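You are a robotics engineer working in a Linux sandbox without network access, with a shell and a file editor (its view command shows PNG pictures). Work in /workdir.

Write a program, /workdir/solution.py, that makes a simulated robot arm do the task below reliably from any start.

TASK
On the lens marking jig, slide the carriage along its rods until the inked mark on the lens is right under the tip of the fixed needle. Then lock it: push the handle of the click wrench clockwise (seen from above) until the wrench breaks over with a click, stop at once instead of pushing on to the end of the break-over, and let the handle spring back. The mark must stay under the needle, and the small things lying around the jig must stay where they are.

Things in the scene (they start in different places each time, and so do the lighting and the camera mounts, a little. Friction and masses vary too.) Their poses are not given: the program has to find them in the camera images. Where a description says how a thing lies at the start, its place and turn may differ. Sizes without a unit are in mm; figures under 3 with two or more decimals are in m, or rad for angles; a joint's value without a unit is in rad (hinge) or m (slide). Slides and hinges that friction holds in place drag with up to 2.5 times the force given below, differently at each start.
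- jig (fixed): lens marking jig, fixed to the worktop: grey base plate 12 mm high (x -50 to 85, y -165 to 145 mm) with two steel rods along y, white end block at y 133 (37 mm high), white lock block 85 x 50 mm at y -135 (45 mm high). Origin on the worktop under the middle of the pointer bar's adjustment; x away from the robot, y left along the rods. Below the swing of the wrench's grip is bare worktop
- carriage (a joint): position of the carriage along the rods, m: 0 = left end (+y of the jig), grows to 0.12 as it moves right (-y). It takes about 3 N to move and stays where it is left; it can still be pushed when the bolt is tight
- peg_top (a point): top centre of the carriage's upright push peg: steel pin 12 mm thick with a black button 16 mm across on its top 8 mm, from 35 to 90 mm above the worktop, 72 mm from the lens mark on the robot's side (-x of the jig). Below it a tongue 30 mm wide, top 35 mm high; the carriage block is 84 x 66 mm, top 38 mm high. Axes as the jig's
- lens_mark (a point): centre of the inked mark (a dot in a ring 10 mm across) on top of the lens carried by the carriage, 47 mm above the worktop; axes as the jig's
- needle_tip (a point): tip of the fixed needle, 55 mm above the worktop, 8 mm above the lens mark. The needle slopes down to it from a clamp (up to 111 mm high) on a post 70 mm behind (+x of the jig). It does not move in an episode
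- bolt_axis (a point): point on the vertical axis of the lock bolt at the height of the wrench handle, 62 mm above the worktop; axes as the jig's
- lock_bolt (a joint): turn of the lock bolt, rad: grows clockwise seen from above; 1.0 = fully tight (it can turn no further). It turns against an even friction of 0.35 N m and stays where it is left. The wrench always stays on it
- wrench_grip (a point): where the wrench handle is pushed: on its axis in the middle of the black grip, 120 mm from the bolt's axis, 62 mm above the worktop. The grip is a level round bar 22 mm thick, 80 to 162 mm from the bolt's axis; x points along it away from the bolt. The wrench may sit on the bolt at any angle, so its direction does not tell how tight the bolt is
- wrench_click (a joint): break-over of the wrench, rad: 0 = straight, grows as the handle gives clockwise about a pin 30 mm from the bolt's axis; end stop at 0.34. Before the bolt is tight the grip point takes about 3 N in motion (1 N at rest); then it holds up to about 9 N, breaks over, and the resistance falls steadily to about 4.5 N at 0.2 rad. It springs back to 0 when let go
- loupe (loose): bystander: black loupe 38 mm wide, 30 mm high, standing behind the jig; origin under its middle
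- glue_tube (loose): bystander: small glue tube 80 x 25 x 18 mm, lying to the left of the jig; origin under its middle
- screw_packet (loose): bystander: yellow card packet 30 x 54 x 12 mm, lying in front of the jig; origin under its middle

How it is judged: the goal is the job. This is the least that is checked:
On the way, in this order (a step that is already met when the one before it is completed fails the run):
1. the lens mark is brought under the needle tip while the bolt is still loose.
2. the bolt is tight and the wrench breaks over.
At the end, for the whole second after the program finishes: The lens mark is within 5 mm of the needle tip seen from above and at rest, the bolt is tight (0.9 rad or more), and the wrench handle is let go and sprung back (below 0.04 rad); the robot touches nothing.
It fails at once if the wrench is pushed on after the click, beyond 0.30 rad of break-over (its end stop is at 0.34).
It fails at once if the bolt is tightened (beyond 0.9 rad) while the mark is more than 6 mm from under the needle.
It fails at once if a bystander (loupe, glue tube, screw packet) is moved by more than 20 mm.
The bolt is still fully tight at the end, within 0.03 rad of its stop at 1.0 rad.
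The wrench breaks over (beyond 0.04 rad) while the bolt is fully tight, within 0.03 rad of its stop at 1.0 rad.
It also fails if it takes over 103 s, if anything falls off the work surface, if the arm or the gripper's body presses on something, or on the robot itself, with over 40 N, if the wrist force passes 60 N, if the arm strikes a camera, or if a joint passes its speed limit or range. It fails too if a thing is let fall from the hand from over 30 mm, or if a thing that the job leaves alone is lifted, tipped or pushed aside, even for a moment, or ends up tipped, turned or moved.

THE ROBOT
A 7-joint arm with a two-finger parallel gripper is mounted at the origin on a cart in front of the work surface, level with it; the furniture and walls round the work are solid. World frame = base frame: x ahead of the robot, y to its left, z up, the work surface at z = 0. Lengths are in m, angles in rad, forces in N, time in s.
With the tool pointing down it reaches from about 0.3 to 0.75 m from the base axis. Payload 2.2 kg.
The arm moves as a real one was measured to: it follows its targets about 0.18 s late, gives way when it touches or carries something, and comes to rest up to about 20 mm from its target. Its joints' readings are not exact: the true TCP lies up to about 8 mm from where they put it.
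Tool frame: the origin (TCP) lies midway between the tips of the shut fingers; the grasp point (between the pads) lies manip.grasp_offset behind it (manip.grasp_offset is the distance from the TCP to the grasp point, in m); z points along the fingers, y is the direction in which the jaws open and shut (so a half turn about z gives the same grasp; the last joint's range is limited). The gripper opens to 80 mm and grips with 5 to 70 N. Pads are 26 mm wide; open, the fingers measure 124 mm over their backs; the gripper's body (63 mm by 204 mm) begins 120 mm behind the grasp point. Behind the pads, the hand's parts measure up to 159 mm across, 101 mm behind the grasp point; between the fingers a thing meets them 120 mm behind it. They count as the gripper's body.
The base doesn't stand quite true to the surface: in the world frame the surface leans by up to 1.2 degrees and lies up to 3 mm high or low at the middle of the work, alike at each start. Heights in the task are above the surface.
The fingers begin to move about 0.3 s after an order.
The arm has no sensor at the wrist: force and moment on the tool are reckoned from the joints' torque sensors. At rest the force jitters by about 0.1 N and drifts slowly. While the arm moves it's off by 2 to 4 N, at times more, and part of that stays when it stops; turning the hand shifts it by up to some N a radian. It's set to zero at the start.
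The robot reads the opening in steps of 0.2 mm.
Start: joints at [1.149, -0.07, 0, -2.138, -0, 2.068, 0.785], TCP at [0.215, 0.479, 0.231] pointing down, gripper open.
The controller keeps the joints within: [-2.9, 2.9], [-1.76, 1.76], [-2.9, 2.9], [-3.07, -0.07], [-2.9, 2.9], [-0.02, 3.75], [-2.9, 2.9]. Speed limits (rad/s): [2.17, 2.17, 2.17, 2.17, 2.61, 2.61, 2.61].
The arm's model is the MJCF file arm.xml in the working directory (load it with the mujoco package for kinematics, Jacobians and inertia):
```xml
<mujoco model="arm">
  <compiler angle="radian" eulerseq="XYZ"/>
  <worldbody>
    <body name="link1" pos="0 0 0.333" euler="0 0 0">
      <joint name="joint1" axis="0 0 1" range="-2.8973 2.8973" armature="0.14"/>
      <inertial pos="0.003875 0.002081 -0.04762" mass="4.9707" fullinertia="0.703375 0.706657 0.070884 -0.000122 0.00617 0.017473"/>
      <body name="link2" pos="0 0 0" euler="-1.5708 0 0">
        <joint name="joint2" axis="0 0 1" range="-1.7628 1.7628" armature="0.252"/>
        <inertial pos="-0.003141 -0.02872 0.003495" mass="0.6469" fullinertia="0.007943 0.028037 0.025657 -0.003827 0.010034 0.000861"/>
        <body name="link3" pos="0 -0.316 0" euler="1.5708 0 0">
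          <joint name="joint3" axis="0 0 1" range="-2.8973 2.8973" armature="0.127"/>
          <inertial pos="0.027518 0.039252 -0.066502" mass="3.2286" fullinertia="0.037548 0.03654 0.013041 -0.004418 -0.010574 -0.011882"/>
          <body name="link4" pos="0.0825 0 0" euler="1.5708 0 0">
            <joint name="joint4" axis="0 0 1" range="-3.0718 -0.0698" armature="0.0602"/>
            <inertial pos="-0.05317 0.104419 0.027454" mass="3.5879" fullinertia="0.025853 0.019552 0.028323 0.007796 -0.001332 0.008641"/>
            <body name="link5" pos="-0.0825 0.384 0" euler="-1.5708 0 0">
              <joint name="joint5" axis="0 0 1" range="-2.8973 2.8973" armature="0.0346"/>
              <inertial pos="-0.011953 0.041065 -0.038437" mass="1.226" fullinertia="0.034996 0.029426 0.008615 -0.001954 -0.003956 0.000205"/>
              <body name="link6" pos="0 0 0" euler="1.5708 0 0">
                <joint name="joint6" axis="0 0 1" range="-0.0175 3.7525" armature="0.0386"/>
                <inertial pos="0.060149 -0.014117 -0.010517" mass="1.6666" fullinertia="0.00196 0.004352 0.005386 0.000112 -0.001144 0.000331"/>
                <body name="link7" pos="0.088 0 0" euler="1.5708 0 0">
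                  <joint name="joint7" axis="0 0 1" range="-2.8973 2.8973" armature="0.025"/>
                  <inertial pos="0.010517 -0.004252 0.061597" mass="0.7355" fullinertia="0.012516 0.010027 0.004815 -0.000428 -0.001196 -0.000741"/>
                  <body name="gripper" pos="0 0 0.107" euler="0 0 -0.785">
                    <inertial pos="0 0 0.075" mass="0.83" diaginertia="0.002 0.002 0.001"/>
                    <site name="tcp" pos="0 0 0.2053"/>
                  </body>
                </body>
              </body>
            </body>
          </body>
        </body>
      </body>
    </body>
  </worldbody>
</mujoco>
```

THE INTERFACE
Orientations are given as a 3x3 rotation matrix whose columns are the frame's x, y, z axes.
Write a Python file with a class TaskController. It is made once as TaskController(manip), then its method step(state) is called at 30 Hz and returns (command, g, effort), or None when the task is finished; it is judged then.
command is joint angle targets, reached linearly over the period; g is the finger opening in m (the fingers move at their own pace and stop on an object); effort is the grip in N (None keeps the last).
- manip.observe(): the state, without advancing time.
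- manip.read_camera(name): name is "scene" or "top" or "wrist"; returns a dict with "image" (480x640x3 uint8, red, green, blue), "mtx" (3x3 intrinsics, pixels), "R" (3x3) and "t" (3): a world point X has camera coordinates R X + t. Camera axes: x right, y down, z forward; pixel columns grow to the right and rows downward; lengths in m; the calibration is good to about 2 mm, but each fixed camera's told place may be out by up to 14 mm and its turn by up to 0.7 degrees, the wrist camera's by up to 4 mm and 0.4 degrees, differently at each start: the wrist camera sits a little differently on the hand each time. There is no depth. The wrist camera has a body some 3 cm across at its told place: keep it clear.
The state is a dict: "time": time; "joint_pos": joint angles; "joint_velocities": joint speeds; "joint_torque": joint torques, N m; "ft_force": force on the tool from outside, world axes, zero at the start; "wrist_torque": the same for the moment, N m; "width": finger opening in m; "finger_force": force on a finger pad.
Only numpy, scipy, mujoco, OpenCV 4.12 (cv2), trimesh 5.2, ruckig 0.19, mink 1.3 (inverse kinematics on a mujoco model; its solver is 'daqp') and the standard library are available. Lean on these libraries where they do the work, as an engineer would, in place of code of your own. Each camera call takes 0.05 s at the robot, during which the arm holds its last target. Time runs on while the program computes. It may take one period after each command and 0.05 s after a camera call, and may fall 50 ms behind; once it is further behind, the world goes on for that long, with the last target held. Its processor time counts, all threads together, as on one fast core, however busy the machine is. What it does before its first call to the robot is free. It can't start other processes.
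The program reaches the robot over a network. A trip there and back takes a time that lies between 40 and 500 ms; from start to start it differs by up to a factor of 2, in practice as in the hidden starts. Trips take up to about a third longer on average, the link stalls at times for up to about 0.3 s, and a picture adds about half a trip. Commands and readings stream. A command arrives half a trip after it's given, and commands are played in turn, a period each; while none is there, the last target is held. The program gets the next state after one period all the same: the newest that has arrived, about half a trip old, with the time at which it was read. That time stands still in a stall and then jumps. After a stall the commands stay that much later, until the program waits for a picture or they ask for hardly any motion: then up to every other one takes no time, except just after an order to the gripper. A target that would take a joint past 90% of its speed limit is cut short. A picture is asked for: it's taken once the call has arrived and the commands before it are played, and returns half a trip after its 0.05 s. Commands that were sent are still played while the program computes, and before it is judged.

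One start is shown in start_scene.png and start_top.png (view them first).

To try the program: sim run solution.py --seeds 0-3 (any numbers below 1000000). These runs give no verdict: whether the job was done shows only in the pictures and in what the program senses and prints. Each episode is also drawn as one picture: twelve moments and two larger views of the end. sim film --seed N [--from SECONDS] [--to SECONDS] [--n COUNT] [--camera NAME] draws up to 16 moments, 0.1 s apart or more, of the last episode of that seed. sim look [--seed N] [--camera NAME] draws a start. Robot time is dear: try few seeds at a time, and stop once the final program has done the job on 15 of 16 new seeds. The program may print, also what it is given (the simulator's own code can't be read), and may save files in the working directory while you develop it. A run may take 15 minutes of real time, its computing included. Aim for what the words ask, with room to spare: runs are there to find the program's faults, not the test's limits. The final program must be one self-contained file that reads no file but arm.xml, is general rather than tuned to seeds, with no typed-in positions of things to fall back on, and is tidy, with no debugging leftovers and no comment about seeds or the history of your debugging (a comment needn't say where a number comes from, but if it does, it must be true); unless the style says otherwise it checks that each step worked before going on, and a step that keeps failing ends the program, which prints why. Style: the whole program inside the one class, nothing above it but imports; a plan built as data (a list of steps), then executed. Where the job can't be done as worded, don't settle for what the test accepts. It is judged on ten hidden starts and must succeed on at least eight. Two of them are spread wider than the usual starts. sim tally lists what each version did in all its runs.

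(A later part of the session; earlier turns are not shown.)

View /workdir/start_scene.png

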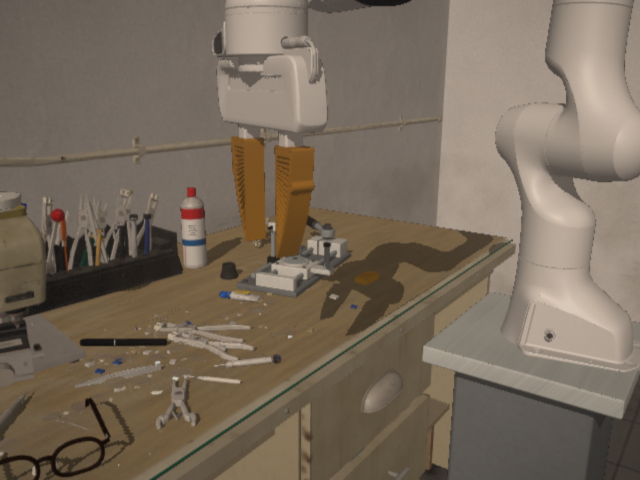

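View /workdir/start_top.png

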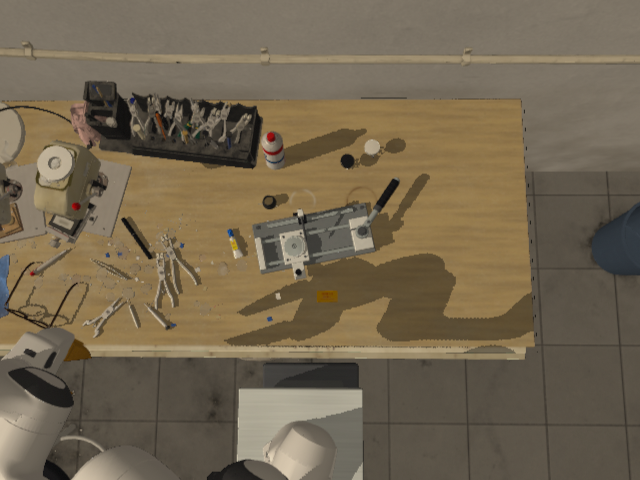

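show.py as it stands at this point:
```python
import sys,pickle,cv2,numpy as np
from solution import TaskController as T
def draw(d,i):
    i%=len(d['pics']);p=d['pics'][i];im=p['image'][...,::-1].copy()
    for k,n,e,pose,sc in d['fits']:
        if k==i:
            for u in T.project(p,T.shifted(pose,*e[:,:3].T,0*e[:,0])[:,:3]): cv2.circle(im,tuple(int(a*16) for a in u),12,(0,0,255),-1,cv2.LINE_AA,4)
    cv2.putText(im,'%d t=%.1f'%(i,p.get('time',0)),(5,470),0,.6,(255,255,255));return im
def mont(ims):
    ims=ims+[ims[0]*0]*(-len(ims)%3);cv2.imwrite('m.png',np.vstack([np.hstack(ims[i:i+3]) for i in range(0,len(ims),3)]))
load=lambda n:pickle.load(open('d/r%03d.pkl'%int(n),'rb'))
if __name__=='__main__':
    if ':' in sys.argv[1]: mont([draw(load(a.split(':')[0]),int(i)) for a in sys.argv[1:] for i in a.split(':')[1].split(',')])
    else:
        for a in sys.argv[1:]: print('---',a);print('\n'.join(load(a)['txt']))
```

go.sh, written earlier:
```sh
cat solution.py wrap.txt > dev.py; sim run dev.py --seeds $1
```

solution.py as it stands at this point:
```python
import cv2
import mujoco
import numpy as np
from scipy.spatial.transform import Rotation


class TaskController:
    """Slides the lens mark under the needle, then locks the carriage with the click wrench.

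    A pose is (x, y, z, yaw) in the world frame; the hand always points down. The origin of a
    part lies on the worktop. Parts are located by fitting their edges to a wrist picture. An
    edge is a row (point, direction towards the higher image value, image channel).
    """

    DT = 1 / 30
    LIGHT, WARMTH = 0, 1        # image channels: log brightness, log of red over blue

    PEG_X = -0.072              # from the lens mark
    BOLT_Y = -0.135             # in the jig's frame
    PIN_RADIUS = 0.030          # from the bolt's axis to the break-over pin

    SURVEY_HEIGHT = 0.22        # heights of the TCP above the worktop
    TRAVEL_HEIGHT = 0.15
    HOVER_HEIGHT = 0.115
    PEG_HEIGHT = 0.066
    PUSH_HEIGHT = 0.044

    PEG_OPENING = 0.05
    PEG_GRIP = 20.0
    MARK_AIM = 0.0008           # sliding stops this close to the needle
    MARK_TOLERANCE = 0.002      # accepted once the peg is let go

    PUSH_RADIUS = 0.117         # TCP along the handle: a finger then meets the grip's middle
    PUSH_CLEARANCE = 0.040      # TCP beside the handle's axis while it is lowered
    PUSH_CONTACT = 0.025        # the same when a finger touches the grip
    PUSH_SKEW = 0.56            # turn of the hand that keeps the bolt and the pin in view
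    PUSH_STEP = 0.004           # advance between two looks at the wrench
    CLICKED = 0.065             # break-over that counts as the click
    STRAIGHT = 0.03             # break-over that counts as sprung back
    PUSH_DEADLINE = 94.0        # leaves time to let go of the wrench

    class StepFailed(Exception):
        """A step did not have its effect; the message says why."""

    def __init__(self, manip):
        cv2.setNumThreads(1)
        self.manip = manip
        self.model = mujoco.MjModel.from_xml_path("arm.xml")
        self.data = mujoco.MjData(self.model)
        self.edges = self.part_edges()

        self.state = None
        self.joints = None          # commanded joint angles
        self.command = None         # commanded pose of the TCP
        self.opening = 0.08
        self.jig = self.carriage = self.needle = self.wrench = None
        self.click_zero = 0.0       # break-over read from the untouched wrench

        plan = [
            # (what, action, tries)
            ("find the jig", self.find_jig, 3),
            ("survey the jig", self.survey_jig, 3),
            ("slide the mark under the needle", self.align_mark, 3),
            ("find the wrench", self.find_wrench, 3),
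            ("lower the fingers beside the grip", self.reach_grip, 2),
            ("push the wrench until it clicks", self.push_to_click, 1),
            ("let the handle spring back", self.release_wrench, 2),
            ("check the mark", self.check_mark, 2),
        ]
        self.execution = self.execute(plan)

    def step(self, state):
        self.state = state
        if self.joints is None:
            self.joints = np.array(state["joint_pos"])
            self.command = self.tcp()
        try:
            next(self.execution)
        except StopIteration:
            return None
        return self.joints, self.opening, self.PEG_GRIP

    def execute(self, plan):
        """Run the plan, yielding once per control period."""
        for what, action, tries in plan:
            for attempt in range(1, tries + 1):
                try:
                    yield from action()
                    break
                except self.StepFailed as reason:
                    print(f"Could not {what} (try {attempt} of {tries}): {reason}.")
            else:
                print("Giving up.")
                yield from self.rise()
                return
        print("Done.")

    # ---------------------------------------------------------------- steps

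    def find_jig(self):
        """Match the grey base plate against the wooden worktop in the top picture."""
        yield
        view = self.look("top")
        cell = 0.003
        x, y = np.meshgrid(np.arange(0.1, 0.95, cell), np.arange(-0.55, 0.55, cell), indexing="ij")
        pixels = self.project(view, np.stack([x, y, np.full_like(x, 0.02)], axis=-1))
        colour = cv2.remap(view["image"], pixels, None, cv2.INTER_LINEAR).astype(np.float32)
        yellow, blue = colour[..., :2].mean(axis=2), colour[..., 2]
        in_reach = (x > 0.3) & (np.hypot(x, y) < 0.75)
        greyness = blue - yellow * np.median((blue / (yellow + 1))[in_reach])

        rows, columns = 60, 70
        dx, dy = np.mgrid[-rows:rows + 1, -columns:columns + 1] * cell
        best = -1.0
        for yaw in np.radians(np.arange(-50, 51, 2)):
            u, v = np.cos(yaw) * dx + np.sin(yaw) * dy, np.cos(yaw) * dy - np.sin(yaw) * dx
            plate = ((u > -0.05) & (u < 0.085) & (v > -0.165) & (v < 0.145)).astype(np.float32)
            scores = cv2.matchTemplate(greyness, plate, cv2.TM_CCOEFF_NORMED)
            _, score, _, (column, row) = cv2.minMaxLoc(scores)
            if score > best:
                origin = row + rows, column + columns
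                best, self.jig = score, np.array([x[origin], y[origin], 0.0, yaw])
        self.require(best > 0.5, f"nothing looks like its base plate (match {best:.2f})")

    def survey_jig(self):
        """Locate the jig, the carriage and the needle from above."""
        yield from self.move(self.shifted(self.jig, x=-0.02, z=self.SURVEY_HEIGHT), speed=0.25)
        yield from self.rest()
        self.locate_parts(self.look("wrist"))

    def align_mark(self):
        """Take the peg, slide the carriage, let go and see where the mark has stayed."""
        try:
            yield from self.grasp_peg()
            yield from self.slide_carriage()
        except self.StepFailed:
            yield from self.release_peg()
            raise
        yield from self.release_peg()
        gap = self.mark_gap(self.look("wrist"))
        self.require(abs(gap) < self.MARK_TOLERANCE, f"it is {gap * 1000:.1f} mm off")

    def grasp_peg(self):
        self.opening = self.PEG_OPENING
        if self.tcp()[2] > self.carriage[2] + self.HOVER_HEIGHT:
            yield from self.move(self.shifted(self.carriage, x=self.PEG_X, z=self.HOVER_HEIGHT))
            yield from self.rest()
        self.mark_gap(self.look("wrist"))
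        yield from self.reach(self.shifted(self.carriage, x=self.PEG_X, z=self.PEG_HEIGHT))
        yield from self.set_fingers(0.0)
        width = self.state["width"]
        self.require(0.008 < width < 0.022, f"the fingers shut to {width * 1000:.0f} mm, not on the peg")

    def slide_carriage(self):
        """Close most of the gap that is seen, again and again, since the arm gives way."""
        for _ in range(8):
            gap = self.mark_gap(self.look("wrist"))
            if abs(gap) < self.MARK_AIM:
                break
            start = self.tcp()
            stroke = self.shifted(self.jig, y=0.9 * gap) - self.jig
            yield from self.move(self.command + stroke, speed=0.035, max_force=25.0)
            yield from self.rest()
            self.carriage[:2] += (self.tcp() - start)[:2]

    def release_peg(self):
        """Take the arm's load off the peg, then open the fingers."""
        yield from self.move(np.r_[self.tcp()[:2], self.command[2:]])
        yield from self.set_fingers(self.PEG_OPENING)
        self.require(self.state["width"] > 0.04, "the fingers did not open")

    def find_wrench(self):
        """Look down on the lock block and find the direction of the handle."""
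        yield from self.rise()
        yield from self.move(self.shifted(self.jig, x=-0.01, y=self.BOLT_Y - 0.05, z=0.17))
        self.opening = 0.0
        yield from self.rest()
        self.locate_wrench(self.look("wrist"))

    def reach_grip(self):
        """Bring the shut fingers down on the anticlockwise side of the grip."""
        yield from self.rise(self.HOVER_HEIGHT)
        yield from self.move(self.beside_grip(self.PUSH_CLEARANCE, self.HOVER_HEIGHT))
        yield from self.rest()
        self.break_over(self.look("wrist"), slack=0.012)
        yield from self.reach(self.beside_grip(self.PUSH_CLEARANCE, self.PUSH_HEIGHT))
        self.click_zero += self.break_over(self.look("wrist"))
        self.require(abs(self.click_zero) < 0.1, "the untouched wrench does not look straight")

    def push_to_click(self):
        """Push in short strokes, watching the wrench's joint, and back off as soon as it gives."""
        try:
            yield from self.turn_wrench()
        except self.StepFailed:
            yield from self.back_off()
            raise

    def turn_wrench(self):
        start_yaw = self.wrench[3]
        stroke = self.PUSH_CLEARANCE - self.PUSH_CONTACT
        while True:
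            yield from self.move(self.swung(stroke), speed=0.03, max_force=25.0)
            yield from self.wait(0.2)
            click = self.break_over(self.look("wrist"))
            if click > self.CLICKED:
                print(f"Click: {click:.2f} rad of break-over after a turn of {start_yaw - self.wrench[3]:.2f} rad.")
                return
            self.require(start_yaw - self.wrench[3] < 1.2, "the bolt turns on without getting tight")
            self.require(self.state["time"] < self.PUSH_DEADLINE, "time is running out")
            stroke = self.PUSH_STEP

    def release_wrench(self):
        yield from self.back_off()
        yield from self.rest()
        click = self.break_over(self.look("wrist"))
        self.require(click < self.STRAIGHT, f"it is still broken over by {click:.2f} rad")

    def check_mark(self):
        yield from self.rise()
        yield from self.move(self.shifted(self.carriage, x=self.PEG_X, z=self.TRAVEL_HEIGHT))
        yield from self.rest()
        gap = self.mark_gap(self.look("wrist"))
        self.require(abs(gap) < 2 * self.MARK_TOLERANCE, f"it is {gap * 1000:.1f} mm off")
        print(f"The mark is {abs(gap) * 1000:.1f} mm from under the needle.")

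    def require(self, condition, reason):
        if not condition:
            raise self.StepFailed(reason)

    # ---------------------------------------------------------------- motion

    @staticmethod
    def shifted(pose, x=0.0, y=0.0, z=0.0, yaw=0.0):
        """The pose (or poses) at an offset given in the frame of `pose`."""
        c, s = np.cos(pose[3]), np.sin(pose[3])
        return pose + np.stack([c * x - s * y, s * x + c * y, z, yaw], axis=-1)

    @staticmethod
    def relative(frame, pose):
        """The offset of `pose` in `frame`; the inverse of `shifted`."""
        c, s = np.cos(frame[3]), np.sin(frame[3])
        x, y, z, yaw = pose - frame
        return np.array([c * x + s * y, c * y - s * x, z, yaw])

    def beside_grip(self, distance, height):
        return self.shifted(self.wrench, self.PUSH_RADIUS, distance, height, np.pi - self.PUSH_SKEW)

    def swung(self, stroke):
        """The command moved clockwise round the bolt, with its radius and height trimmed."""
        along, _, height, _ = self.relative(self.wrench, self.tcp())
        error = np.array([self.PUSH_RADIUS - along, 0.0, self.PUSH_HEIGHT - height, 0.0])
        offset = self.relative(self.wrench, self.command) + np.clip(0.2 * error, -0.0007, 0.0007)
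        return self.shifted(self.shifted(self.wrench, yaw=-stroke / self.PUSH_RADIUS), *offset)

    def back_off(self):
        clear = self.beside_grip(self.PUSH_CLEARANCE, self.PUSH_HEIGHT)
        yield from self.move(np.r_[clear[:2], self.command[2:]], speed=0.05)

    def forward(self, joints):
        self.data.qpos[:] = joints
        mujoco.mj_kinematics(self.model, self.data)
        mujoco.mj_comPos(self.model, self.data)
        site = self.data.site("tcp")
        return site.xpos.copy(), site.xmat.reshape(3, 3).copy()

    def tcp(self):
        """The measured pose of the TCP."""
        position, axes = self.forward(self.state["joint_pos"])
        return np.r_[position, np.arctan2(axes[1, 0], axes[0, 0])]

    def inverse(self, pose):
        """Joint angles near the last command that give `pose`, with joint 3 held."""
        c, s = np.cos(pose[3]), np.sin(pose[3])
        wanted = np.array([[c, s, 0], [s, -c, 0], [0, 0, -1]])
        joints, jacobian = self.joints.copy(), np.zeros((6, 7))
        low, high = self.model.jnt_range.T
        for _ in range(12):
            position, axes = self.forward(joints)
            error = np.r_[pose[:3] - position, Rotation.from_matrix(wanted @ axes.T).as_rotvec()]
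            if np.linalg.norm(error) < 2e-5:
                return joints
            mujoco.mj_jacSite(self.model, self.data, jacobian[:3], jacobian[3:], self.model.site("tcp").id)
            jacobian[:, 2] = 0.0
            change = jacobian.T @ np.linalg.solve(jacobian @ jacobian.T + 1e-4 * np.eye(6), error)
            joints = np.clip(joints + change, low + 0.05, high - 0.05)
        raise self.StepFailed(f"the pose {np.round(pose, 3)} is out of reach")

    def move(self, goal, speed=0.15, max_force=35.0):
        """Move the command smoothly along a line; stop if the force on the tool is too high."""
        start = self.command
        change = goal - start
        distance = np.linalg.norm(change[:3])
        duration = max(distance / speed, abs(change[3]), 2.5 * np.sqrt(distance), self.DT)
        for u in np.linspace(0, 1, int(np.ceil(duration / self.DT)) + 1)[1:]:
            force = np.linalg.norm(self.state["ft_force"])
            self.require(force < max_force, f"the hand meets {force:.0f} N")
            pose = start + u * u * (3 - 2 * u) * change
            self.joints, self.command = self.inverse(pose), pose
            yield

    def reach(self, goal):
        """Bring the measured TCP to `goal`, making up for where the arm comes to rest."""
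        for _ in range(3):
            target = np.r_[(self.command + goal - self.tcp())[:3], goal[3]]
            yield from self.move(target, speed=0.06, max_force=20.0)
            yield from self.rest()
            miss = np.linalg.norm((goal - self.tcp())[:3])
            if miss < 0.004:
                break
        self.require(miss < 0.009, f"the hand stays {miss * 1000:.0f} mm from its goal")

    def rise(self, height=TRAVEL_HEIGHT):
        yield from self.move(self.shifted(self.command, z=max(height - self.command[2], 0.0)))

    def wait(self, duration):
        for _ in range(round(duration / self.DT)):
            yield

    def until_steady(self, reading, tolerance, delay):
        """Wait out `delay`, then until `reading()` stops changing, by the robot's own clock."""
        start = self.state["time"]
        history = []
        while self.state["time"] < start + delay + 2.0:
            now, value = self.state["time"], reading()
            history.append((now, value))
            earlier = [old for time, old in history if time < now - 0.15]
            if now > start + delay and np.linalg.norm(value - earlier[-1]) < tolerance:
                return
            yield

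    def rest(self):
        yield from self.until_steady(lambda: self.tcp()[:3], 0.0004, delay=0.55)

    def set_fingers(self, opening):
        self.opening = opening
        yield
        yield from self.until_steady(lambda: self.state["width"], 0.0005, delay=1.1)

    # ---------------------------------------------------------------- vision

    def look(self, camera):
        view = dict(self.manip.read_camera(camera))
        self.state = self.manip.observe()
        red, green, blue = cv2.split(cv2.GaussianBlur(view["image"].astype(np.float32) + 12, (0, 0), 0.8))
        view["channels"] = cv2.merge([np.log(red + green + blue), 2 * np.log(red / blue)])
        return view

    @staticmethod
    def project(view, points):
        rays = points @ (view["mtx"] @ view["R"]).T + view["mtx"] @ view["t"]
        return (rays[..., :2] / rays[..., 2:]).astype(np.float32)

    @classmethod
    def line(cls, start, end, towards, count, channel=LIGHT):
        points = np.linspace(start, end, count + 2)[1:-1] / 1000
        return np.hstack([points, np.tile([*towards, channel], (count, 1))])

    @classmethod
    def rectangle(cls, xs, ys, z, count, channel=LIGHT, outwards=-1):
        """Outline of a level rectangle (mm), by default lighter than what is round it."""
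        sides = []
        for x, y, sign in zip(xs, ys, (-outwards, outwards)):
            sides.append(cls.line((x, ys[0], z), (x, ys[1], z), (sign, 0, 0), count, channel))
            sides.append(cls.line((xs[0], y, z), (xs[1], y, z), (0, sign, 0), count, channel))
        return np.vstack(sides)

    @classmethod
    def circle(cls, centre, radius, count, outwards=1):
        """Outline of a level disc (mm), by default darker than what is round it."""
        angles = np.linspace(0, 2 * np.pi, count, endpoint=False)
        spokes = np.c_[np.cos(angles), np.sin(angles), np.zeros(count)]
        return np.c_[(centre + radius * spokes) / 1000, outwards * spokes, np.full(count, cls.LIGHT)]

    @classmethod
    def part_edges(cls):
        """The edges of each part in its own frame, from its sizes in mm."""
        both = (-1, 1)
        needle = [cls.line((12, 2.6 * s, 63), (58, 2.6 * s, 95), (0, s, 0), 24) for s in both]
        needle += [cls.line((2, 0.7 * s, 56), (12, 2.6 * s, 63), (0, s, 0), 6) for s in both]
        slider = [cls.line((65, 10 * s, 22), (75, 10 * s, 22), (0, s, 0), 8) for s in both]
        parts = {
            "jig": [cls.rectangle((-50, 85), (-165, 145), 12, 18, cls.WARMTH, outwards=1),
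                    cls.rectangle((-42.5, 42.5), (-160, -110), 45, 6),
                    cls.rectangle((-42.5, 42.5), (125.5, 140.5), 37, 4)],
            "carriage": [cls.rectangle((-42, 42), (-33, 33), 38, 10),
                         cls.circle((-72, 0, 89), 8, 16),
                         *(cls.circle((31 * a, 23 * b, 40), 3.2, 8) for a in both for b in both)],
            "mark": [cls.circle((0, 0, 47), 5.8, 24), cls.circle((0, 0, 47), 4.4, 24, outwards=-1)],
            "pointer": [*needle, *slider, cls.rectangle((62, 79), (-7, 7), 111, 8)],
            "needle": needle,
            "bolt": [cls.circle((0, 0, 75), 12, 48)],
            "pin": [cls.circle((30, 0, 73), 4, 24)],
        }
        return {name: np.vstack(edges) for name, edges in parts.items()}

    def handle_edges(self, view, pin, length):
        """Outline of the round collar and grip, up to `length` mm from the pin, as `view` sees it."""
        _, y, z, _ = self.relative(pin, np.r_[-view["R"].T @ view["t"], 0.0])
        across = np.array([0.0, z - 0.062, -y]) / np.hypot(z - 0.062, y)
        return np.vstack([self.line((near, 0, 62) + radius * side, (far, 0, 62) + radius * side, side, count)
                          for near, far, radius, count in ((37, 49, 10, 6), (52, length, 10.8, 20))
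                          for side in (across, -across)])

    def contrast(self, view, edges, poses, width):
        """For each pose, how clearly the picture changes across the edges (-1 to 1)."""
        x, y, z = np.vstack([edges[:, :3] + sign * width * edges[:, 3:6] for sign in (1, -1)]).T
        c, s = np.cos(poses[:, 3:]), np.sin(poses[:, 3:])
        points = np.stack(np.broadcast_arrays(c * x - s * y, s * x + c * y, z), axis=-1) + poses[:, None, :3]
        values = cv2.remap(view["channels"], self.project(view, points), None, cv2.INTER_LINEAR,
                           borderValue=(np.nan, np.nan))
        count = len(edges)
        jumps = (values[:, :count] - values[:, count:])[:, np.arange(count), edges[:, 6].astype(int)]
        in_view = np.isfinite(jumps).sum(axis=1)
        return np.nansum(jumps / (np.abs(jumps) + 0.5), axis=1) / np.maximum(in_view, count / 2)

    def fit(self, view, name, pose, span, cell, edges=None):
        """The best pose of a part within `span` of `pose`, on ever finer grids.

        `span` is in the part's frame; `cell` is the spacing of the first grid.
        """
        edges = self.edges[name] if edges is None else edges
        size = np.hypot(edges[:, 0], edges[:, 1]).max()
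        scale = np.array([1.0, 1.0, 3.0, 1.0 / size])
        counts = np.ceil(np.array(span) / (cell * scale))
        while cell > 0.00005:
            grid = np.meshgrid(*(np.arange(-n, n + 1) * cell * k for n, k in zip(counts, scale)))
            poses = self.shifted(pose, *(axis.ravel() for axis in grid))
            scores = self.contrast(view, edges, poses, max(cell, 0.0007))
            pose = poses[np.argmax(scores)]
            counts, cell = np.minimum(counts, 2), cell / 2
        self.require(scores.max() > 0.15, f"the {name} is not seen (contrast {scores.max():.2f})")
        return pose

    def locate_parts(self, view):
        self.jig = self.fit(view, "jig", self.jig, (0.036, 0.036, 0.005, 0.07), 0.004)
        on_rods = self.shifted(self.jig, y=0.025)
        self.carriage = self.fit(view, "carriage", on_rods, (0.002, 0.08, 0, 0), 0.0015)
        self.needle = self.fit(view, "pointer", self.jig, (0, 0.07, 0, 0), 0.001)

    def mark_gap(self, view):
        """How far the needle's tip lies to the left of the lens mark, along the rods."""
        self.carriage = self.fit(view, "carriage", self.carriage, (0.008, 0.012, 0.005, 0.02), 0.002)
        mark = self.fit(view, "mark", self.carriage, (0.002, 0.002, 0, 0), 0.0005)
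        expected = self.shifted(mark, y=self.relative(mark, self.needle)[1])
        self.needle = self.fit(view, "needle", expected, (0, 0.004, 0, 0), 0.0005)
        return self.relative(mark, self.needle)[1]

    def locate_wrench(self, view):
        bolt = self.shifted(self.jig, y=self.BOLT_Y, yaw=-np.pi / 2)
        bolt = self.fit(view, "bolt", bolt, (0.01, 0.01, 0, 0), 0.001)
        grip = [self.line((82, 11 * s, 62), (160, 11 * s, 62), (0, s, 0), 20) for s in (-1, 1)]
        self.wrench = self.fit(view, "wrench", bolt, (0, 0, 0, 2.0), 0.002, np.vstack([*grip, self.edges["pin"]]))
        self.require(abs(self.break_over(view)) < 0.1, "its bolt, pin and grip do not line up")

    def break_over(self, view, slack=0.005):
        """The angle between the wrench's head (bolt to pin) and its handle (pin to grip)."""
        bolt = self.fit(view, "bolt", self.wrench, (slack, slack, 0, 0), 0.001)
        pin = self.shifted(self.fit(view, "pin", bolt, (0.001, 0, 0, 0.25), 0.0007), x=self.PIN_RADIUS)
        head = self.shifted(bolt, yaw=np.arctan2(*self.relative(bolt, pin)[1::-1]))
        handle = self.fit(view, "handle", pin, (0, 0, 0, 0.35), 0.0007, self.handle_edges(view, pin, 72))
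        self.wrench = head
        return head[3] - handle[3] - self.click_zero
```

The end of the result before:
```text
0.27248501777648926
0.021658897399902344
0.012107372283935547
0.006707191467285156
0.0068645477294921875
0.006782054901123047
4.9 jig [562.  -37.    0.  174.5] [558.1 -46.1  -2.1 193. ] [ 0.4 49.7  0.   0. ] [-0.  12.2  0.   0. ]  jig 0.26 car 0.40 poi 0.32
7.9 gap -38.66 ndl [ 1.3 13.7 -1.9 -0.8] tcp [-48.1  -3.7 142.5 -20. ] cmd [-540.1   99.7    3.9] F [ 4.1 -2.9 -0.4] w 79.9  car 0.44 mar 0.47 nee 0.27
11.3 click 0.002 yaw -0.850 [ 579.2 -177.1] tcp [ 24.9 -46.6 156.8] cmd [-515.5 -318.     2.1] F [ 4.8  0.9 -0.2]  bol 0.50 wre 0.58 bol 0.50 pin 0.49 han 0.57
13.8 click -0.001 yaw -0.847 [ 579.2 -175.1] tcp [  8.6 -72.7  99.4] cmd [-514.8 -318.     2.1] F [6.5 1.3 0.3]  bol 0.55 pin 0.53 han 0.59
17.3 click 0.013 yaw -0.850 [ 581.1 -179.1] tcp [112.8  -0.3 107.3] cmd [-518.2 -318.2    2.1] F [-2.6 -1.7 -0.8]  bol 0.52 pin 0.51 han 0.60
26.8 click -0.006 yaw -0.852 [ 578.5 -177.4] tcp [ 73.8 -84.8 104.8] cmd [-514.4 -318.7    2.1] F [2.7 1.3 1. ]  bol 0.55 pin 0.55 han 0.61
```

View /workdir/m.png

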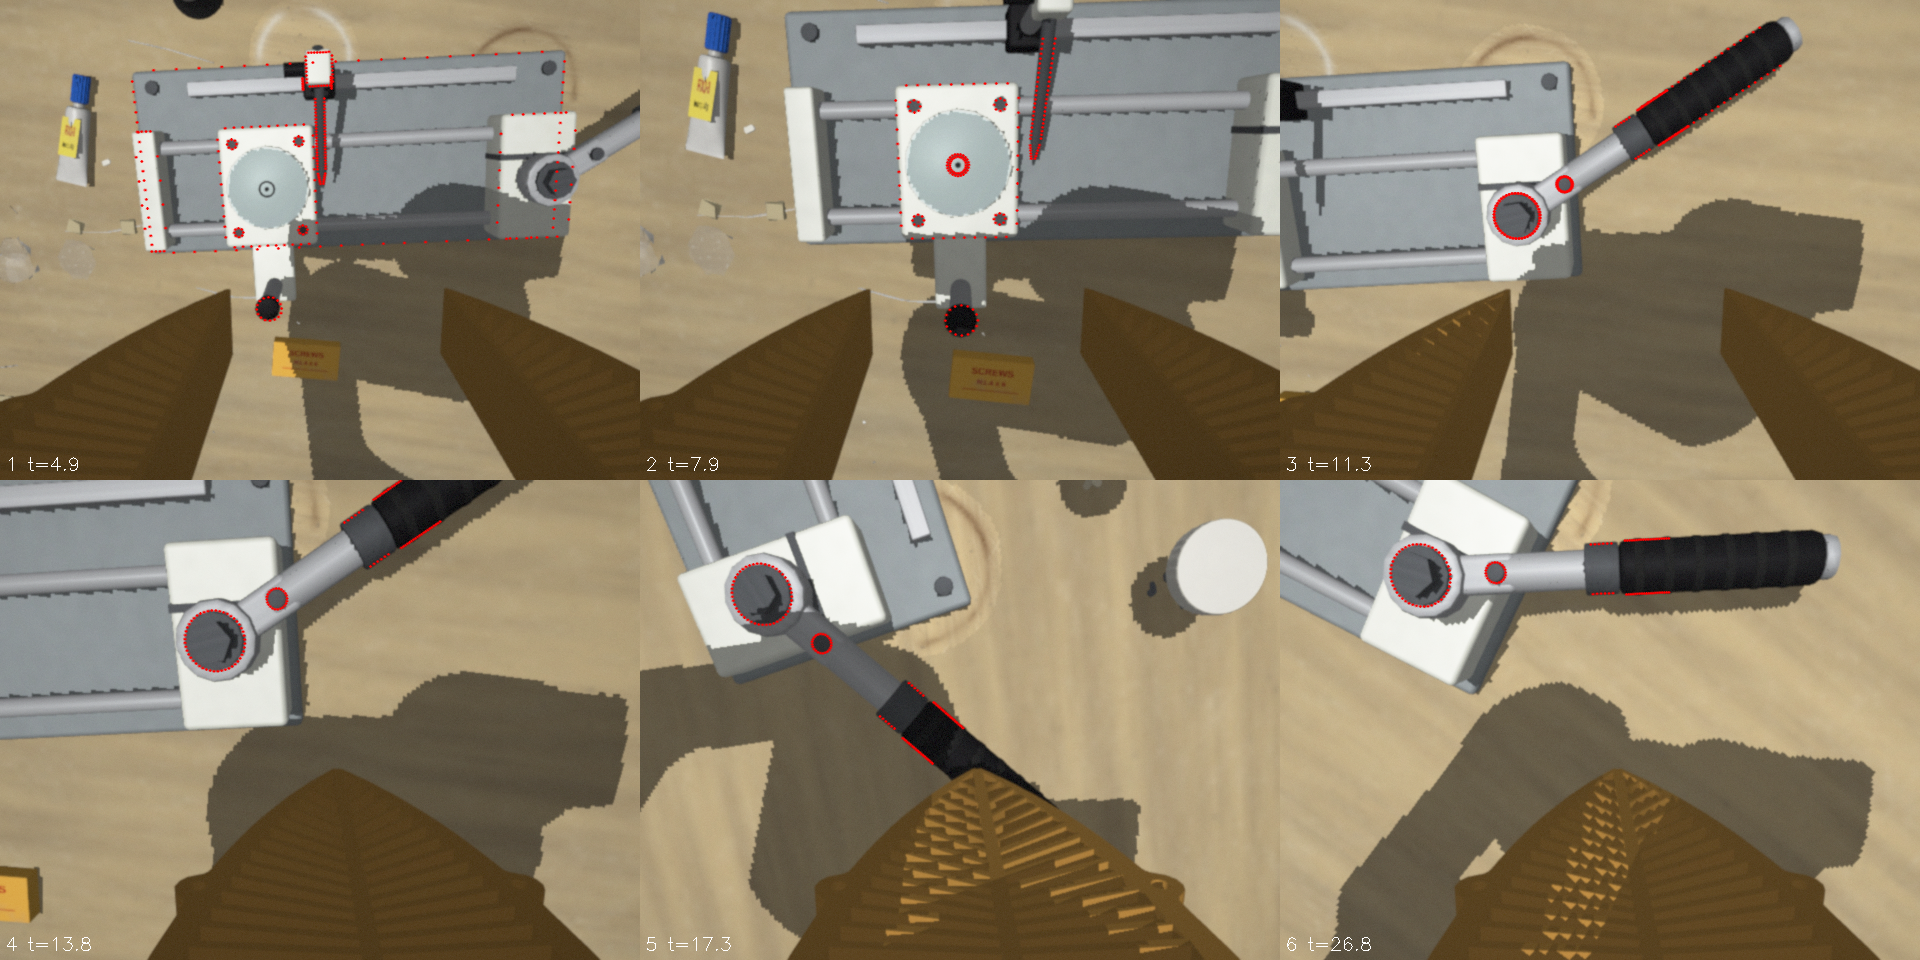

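```bash
cd /workdir; sed -i 's/2\.6 \* s/3 * s/g' solution.py; sh go.sh 0; python show.py 2
```

```text
seed 0: ran (36.6 s, 0.33 s of it while the program computed)
  peaks (forces smoothed over 0.04 s; joint_speed as a share of its limit): {'wrist_N': 5.79, 'joint_speed': 0.54}
  printed:
    Could not push the wrench until it clicks (try 1 of 1): the bolt is not seen (contrast 0.12).
    Giving up.
    d/r002.pkl
seed 0 drawn, picture: /workdir/pics/film_3_0.png
1 run
--- 2
4.3 jig [562.  -37.    0.  174.5] [558.  -46.3  -2.1 192. ] [ 0.5 49.6  0.   0. ] [ 0.  12.3  0.   0. ]  jig 0.26 car 0.39 poi 0.35
6.6 gap -38.87 ndl [ 1.7 15.1 -1.7  1.6] tcp [-72.1  -8.2 110.6  13.4] cmd [-72.9  -4.2 116.7] F [ 5.  -3.2 -1. ] w 49.9  car 0.46 mar 0.52 nee 0.38
10.8 gap -37.80 ndl [ 2.4 16.4 -0.6  7.8] tcp [-75.2   2.2  66.3   9.8] cmd [-69.4   3.8  67.9] F [ 1.3 -3.3  3.1] w 12.3  car 0.41 mar 0.60 nee 0.51
12.9 gap -16.38 ndl [ 1.6 16.4 -0.4  6.2] tcp [-75.2   2.1  66.3  -9.7] cmd [-68.8  -8.8  67.7] F [2.1 1.8 0.8] w 12.3  car 0.37 mar 0.60 nee 0.57
14.5 gap -1.10 ndl [ 1.2 16.6 -0.4  7.8] tcp [-75.1   2.2  66.4 -11.6] cmd [-68.5  -8.4  67.7] F [1.4 1.5 2.1] w 12.3  car 0.41 mar 0.56 nee 0.60
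15.7 gap -1.09 ndl [ 1.2 16.6 -0.4  7. ] tcp [-75.1   2.1  66.4 -10.8] cmd [-68.5  -9.5  67.7] F [1.3 1.5 2. ] w 12.3  car 0.41 mar 0.56 nee 0.60
16.9 gap -0.25 ndl [ 1.2 16.7 -0.4  7. ] tcp [-75.1   2.1  66.4 -10.5] cmd [-68.5  -9.7  67.7] F [1.1 1.5 2.1] w 12.3  car 0.41 mar 0.56 nee 0.62
18.9 gap -0.25 ndl [ 1.1 16.9 -0.6  3.9] tcp [-75.1   1.9  66.5  -7.1] cmd [-75.1   1.7  67.9] F [ 4.  -3.5 -0.3] w 49.9  car 0.46 mar 0.56 nee 0.62
22.7 click 0.007 yaw -0.850 [ 579.1 -177.9] tcp [ 42.3 -30.3 164.3] cmd [ 41.9 -31.  170. ] F [ 4.9  1.5 -0.7]  bol 0.48 wre 0.60 bol 0.48 pin 0.49 han 0.64
26.0 click 0.023 yaw -0.847 [ 582.1 -179.4] tcp [114.2  36.7 110. ] cmd [114.   38.5 115. ] F [-2.8 -3.1 -0.3]  bol 0.52 pin 0.51 han 0.59
29.8 click 0.021 yaw -0.858 [ 582.5 -177.8] tcp [120.6  41.6  44. ] cmd [124.3  45.8  47.5] F [-3.1 -3.7 -0.2]  bol 0.51 pin 0.54 han 0.59
31.1 click 0.001 yaw -0.855 [ 582.1 -177.8] tcp [127.9  29.3  44. ] cmd [128.8  29.6  47.5] F [-2.6 -1.8 -0.1]  bol 0.46 pin 0.55 han 0.60
31.8 click -0.004 yaw -0.860 [ 582. -178.] tcp [127.9  29.6  44. ] cmd [128.8  26.   47.5] F [-1.9 -0.2  0.3]  bol 0.39 pin 0.54 han 0.60
32.8 click -0.006 yaw -0.863 [ 581.9 -178. ] tcp [128.5  29.5  44.1] cmd [128.9  22.1  47.5] F [-1.6  0.9 -0.1]  bol 0.30 pin 0.54 han 0.59
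```

```bash
cd /workdir; python show.py 2:3,7,8,10,11,12,13,14,15
```

View /workdir/m.png

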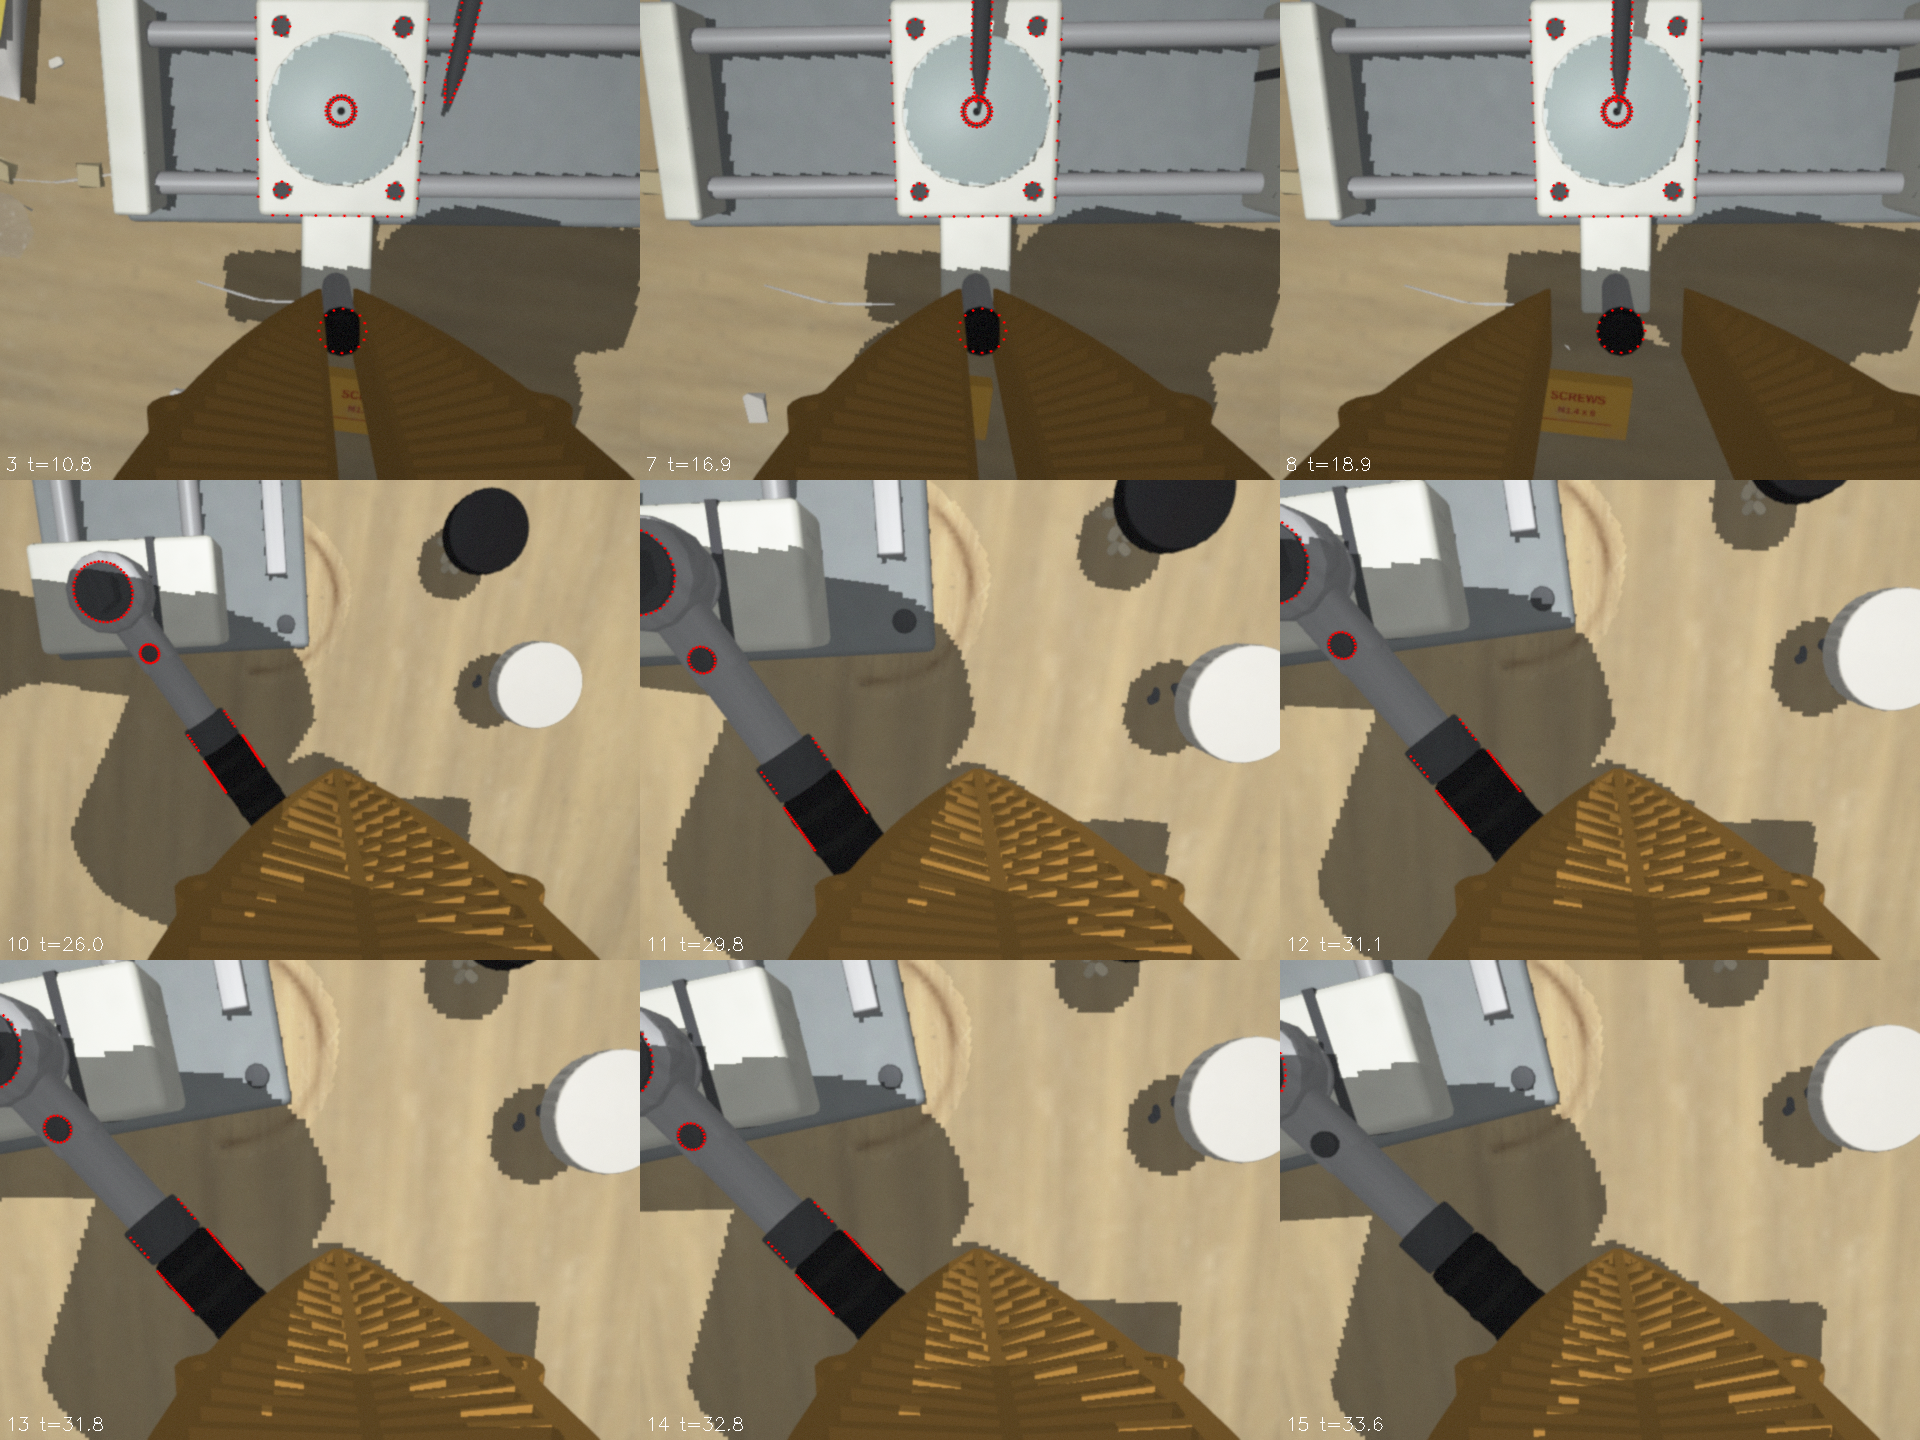

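```bash
cd /workdir; python - <<'E'
s=open('solution.py').read()
s=s.replace("PUSH_SKEW = 0.56            # turn of the hand that keeps the bolt and the pin in view","BOLT_BEARING = 0.73         # from the hand's x axis: the bolt shows in the picture's corner")
s=s.replace("PUSH_HEIGHT = 0.044","PUSH_HEIGHT = 0.046").replace("PUSH_STEP = 0.004","PUSH_STEP = 0.003")
s=s.replace("""        return self.shifted(self.wrench, self.PUSH_RADIUS, distance, height, np.pi - self.PUSH_SKEW)
""","""        yaw = np.pi + np.arctan2(distance, self.PUSH_RADIUS) - self.BOLT_BEARING
        return self.shifted(self.wrench, self.PUSH_RADIUS, distance, height, yaw)
""")
a=s.index("        along, _, height, _ =");b=s.index("    def back_off")
s=s[:a]+"""        along, distance, height, _ = self.relative(self.wrench, self.tcp())
        error = np.array([self.PUSH_RADIUS - along, self.PUSH_HEIGHT - height])
        outwards, up = np.clip(0.2 * error, -0.0007, 0.0007)
        goal = self.command + self.shifted(self.wrench, outwards, -stroke, up) - self.wrench
        goal[3] = self.beside_grip(distance - stroke, height)[3]
        return goal

"""+s[b:]
open('solution.py','w').write(s)
E
sh go.sh 0; python show.py 3
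```

```text
seed 0: ran (76.61 s, 0.46 s of it while the program computed)
  peaks (forces smoothed over 0.04 s; joint_speed as a share of its limit): {'wrist_N': 10.51, 'joint_speed': 0.55}
  printed:
    Could not lower the fingers beside the grip (try 1 of 2): the hand stays 14 mm from its goal.
    Click: 0.09 rad of break-over after a turn of 0.58 rad.
    The mark is 0.1 mm from under the needle.
    Done.
    d/r003.pkl
seed 0 drawn, picture: /workdir/pics/film_4_0.png
1 run
--- 3
4.3 jig [562.  -37.    0.  174.5] [558.  -46.3  -2.1 192. ] [ 0.5 49.6  0.   0. ] [ 0.  12.3  0.   0. ]  jig 0.26 car 0.39 poi 0.35
6.6 gap -38.87 ndl [ 1.7 15.1 -1.7  1.6] tcp [-72.1  -8.2 110.6  13.4] cmd [-72.9  -4.2 116.7] F [ 5.  -3.2 -1. ] w 49.9  car 0.46 mar 0.52 nee 0.38
10.8 gap -37.80 ndl [ 2.4 16.4 -0.6  7.8] tcp [-75.2   2.2  66.3   9.8] cmd [-69.4   3.8  67.9] F [ 1.3 -3.3  3.1] w 12.3  car 0.41 mar 0.60 nee 0.51
12.9 gap -16.38 ndl [ 1.6 16.4 -0.4  6.2] tcp [-75.2   2.1  66.3  -9.7] cmd [-68.8  -8.8  67.7] F [2.1 1.8 0.8] w 12.3  car 0.37 mar 0.60 nee 0.57
14.5 gap -1.10 ndl [ 1.2 16.6 -0.4  7.8] tcp [-75.1   2.2  66.4 -11.6] cmd [-68.5  -8.4  67.7] F [1.4 1.5 2.1] w 12.3  car 0.41 mar 0.56 nee 0.60
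15.7 gap -1.09 ndl [ 1.2 16.6 -0.4  7. ] tcp [-75.1   2.1  66.4 -10.8] cmd [-68.5  -9.5  67.7] F [1.3 1.5 2. ] w 12.3  car 0.41 mar 0.56 nee 0.60
16.9 gap -0.25 ndl [ 1.2 16.7 -0.4  7. ] tcp [-75.1   2.1  66.4 -10.5] cmd [-68.5  -9.7  67.7] F [1.1 1.5 2.1] w 12.3  car 0.41 mar 0.56 nee 0.62
18.9 gap -0.25 ndl [ 1.1 16.9 -0.6  3.9] tcp [-75.1   1.9  66.5  -7.1] cmd [-75.1   1.7  67.9] F [ 4.  -3.5 -0.3] w 49.9  car 0.46 mar 0.56 nee 0.62
22.7 click 0.007 yaw -0.850 [ 579.1 -177.9] tcp [ 42.3 -30.3 164.3] cmd [ 41.9 -31.  170. ] F [ 4.9  1.5 -0.7]  bol 0.48 wre 0.60 bol 0.48 pin 0.49 han 0.64
26.1 click 0.020 yaw -0.847 [ 582.4 -179.2] tcp [114.1  36.2 109.9] cmd [114.   38.1 115. ] F [-3.2 -4.3  0.2]  bol 0.52 pin 0.51 han 0.59
32.8 click 0.021 yaw -0.850 [ 582.4 -179.4] tcp [120.   42.5 107.2] cmd [116.8  40.4 115. ] F [-2.8 -3.8 -0.1]  bol 0.52 pin 0.51 han 0.59
37.3 click 0.024 yaw -0.853 [ 582.6 -177.5] tcp [120.9  41.3  45.5] cmd [127.1  42.1  48.9] F [-4.1 -4.7 -0.2]  bol 0.56 pin 0.55 han 0.60
38.5 click -0.007 yaw -0.855 [ 582.3 -177.5] tcp [127.9  28.3  44.9] cmd [126.5  27.7  49. ] F [-1.8 -1.9 -0.1]  bol 0.54 pin 0.55 han 0.61
39.3 click -0.006 yaw -0.855 [ 582.3 -177.6] tcp [127.7  28.2  44.6] cmd [125.8  24.7  49.2] F [-3.  -1.5  0.5]  bol 0.55 pin 0.55 han 0.61
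40.2 click -0.006 yaw -0.855 [ 582.2 -177.6] tcp [128.   27.9  44.4] cmd [125.1  21.8  49.5] F [-4.1 -0.   1.2]  bol 0.55 pin 0.55 han 0.61
41.1 click -0.004 yaw -0.853 [ 582.1 -177.7] tcp [128.1  27.4  44.5] cmd [124.5  18.6  49.8] F [-4.7  0.6  1.1]  bol 0.55 pin 0.55 han 0.61
41.9 click -0.001 yaw -0.850 [ 582.1 -177.8] tcp [128.1  27.   44.6] cmd [123.8  15.4  50.1] F [-3.9  1.8  0.3]  bol 0.55 pin 0.55 han 0.61
42.8 click -0.002 yaw -0.850 [ 582.  -177.9] tcp [128.1  26.9  44.9] cmd [123.1  12.5  50.4] F [-2.8  2.9  0.1]  bol 0.54 pin 0.55 han 0.61
43.6 click -0.009 yaw -0.863 [ 582.1 -177.7] tcp [127.7  26.8  45.7] cmd [122.3  10.9  50.6] F [-3.   2.6  0.1]  bol 0.54 pin 0.55 han 0.61
44.5 click -0.005 yaw -0.873 [ 581.9 -177.7] tcp [127.7  25.2  46. ] cmd [121.7   9.3  50.7] F [-2.4  2.3 -0.9]  bol 0.57 pin 0.55 han 0.61
45.4 click -0.005 yaw -0.899 [ 581.7 -177.6] tcp [127.6  25.5  46.3] cmd [120.9   9.5  50.7] F [-1.5  2.2 -0.4]  bol 0.57 pin 0.55 han 0.61
46.2 click -0.004 yaw -0.912 [ 581.7 -177.7] tcp [127.6  24.6  46.6] cmd [120.1   8.1  50.6] F [-0.9  2.3  0.2]  bol 0.56 pin 0.55 han 0.61
47.0 click -0.005 yaw -0.943 [ 581.6 -177.6] tcp [127.   25.4  47. ] cmd [119.3   8.8  50.5] F [-1.2  3.4  0.5]  bol 0.56 pin 0.55 han 0.61
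47.9 click -0.002 yaw -0.958 [ 581.4 -177.7] tcp [127.   24.7  47.2] cmd [118.6   7.9  50.3] F [-0.4  3.2  1. ]  bol 0.57 pin 0.55 han 0.61
48.8 click -0.009 yaw -0.984 [ 581.4 -177.6] tcp [126.7  25.   47.4] cmd [117.8   7.8  50.1] F [-0.6  4.3  0.9]  bol 0.58 pin 0.55 han 0.61
49.6 click -0.006 yaw -1.007 [ 581.3 -177.5] tcp [126.4  25.1  47.7] cmd [117.1   7.6  49.8] F [0.2 3.8 0.1]  bol 0.55 pin 0.55 han 0.61
50.4 click -0.002 yaw -1.022 [ 581.1 -177.5] tcp [126.3  24.4  47.9] cmd [116.3   6.5  49.5] F [0.1 4.  0.7]  bol 0.54 pin 0.55 han 0.61
51.3 click -0.002 yaw -1.048 [ 581.  -177.4] tcp [125.9  24.7  48.1] cmd [115.6   6.6  49.1] F [-0.1  3.5  0.7]  bol 0.53 pin 0.55 han 0.61
52.2 click -0.005 yaw -1.071 [ 581.  -177.4] tcp [125.5  24.7  48.2] cmd [114.9   6.2  48.7] F [ 1.1  2.6 -0.3]  bol 0.55 pin 0.55 han 0.61
53.0 click -0.002 yaw -1.089 [ 580.9 -177.4] tcp [125.3  24.2  48.3] cmd [114.2   5.4  48.2] F [1.1 4.4 1.5]  bol 0.54 pin 0.55 han 0.61
53.9 click -0.007 yaw -1.120 [ 580.9 -177.2] tcp [124.7  25.   48.5] cmd [113.5   5.8  47.8] F [1.9 2.9 1.7]  bol 0.53 pin 0.55 han 0.62
54.8 click -0.004 yaw -1.138 [ 580.7 -177.4] tcp [123.8  24.5  48.6] cmd [112.6   5.   47.3] F [0.9 4.1 2.1]  bol 0.52 pin 0.55 han 0.62
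55.6 click -0.005 yaw -1.162 [ 580.6 -177.3] tcp [123.7  24.6  48.6] cmd [112.    4.7  46.8] F [1.2 4.8 2.2]  bol 0.52 pin 0.55 han 0.62
56.4 click -0.010 yaw -1.190 [ 580.7 -177.2] tcp [122.7  25.1  48.6] cmd [111.2   4.8  46.2] F [1.8 4.6 2. ]  bol 0.53 pin 0.55 han 0.62
57.3 click -0.004 yaw -1.208 [ 580.5 -177.2] tcp [122.7  24.6  48.7] cmd [110.6   3.9  45.7] F [1.7 4.4 3.3]  bol 0.53 pin 0.55 han 0.62
58.1 click -0.005 yaw -1.231 [ 580.5 -177.2] tcp [121.3  24.6  48.5] cmd [109.8   3.5  45.2] F [0.9 4.9 2.9]  bol 0.54 pin 0.55 han 0.62
59.0 click -0.000 yaw -1.254 [ 580.4 -177.2] tcp [121.1  24.5  48.6] cmd [109.1   3.2  44.7] F [0.7 4.8 2.4]  bol 0.53 pin 0.55 han 0.61
59.8 click -0.002 yaw -1.275 [ 580.3 -177.3] tcp [120.2  24.2  48.4] cmd [108.3   2.5  44.1] F [1.8 5.5 2.9]  bol 0.53 pin 0.55 han 0.61
60.7 click -0.004 yaw -1.306 [ 580.2 -177.1] tcp [119.9  24.9  48.4] cmd [107.8   2.8  43.7] F [3.4 5.2 3.4]  bol 0.54 pin 0.55 han 0.62
61.6 click -0.002 yaw -1.329 [ 580.2 -177.1] tcp [118.6  24.8  48.1] cmd [107.2   2.3  43.2] F [1.7 4.9 3.7]  bol 0.56 pin 0.55 han 0.61
62.4 click -0.005 yaw -1.355 [ 580.1 -177. ] tcp [118.6  24.9  48.1] cmd [107.    2.2  42.8] F [2.  3.9 4.3]  bol 0.56 pin 0.55 han 0.61
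63.2 click -0.005 yaw -1.380 [ 580. -177.] tcp [118.4  25.1  48.1] cmd [106.7   2.   42.3] F [2.6 5.5 5.2]  bol 0.56 pin 0.55 han 0.61
64.1 click -0.001 yaw -1.404 [ 579.9 -176.9] tcp [118.5  24.9  48.2] cmd [106.5   1.6  41.9] F [3.1 6.2 4.3]  bol 0.56 pin 0.55 han 0.62
65.0 click -0.002 yaw -1.434 [ 579.8 -176.9] tcp [117.   26.2  47.6] cmd [106.3   1.9  41.5] F [2.  6.5 4. ]  bol 0.57 pin 0.55 han 0.62
65.9 click -0.002 yaw -1.434 [ 579.7 -176.8] tcp [117.4  26.3  47.7] cmd [106.3  -1.   41.2] F [2.8 7.6 4.2]  bol 0.57 pin 0.55 han 0.62
66.7 click -0.000 yaw -1.434 [ 579.7 -176.8] tcp [117.5  25.7  47.8] cmd [106.3  -4.   40.8] F [3.  9.1 3.8]  bol 0.57 pin 0.55 han 0.62
67.6 click 0.026 yaw -1.434 [ 579.6 -176.8] tcp [117.9  21.8  47.8] cmd [106.2  -6.9  40.4] F [2.8 7.6 4.7]  bol 0.57 pin 0.55 han 0.62
68.4 click 0.088 yaw -1.437 [ 579.6 -176.6] tcp [118.4  15.9  47.8] cmd [106.3  -9.6  40.1] F [3.5 6.8 4.7]  bol 0.57 pin 0.60 han 0.62
70.9 click -0.000 yaw -1.445 [ 580.4 -177.3] tcp [116.8  38.5  35.9] cmd [115.9  40.2  40.1] F [-0.4 -0.7  0.1]  bol 0.62 pin 0.55 han 0.59
75.0 gap -0.13 ndl [ 0.8 14.6 -2.1  0.8] tcp [-70.5   0.8 146.6  19.2] cmd [-71.8   2.3 151.5] F [ 3.7 -3.6 -0.3] w 0.4  car 0.43 mar 0.44 nee 0.46
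```

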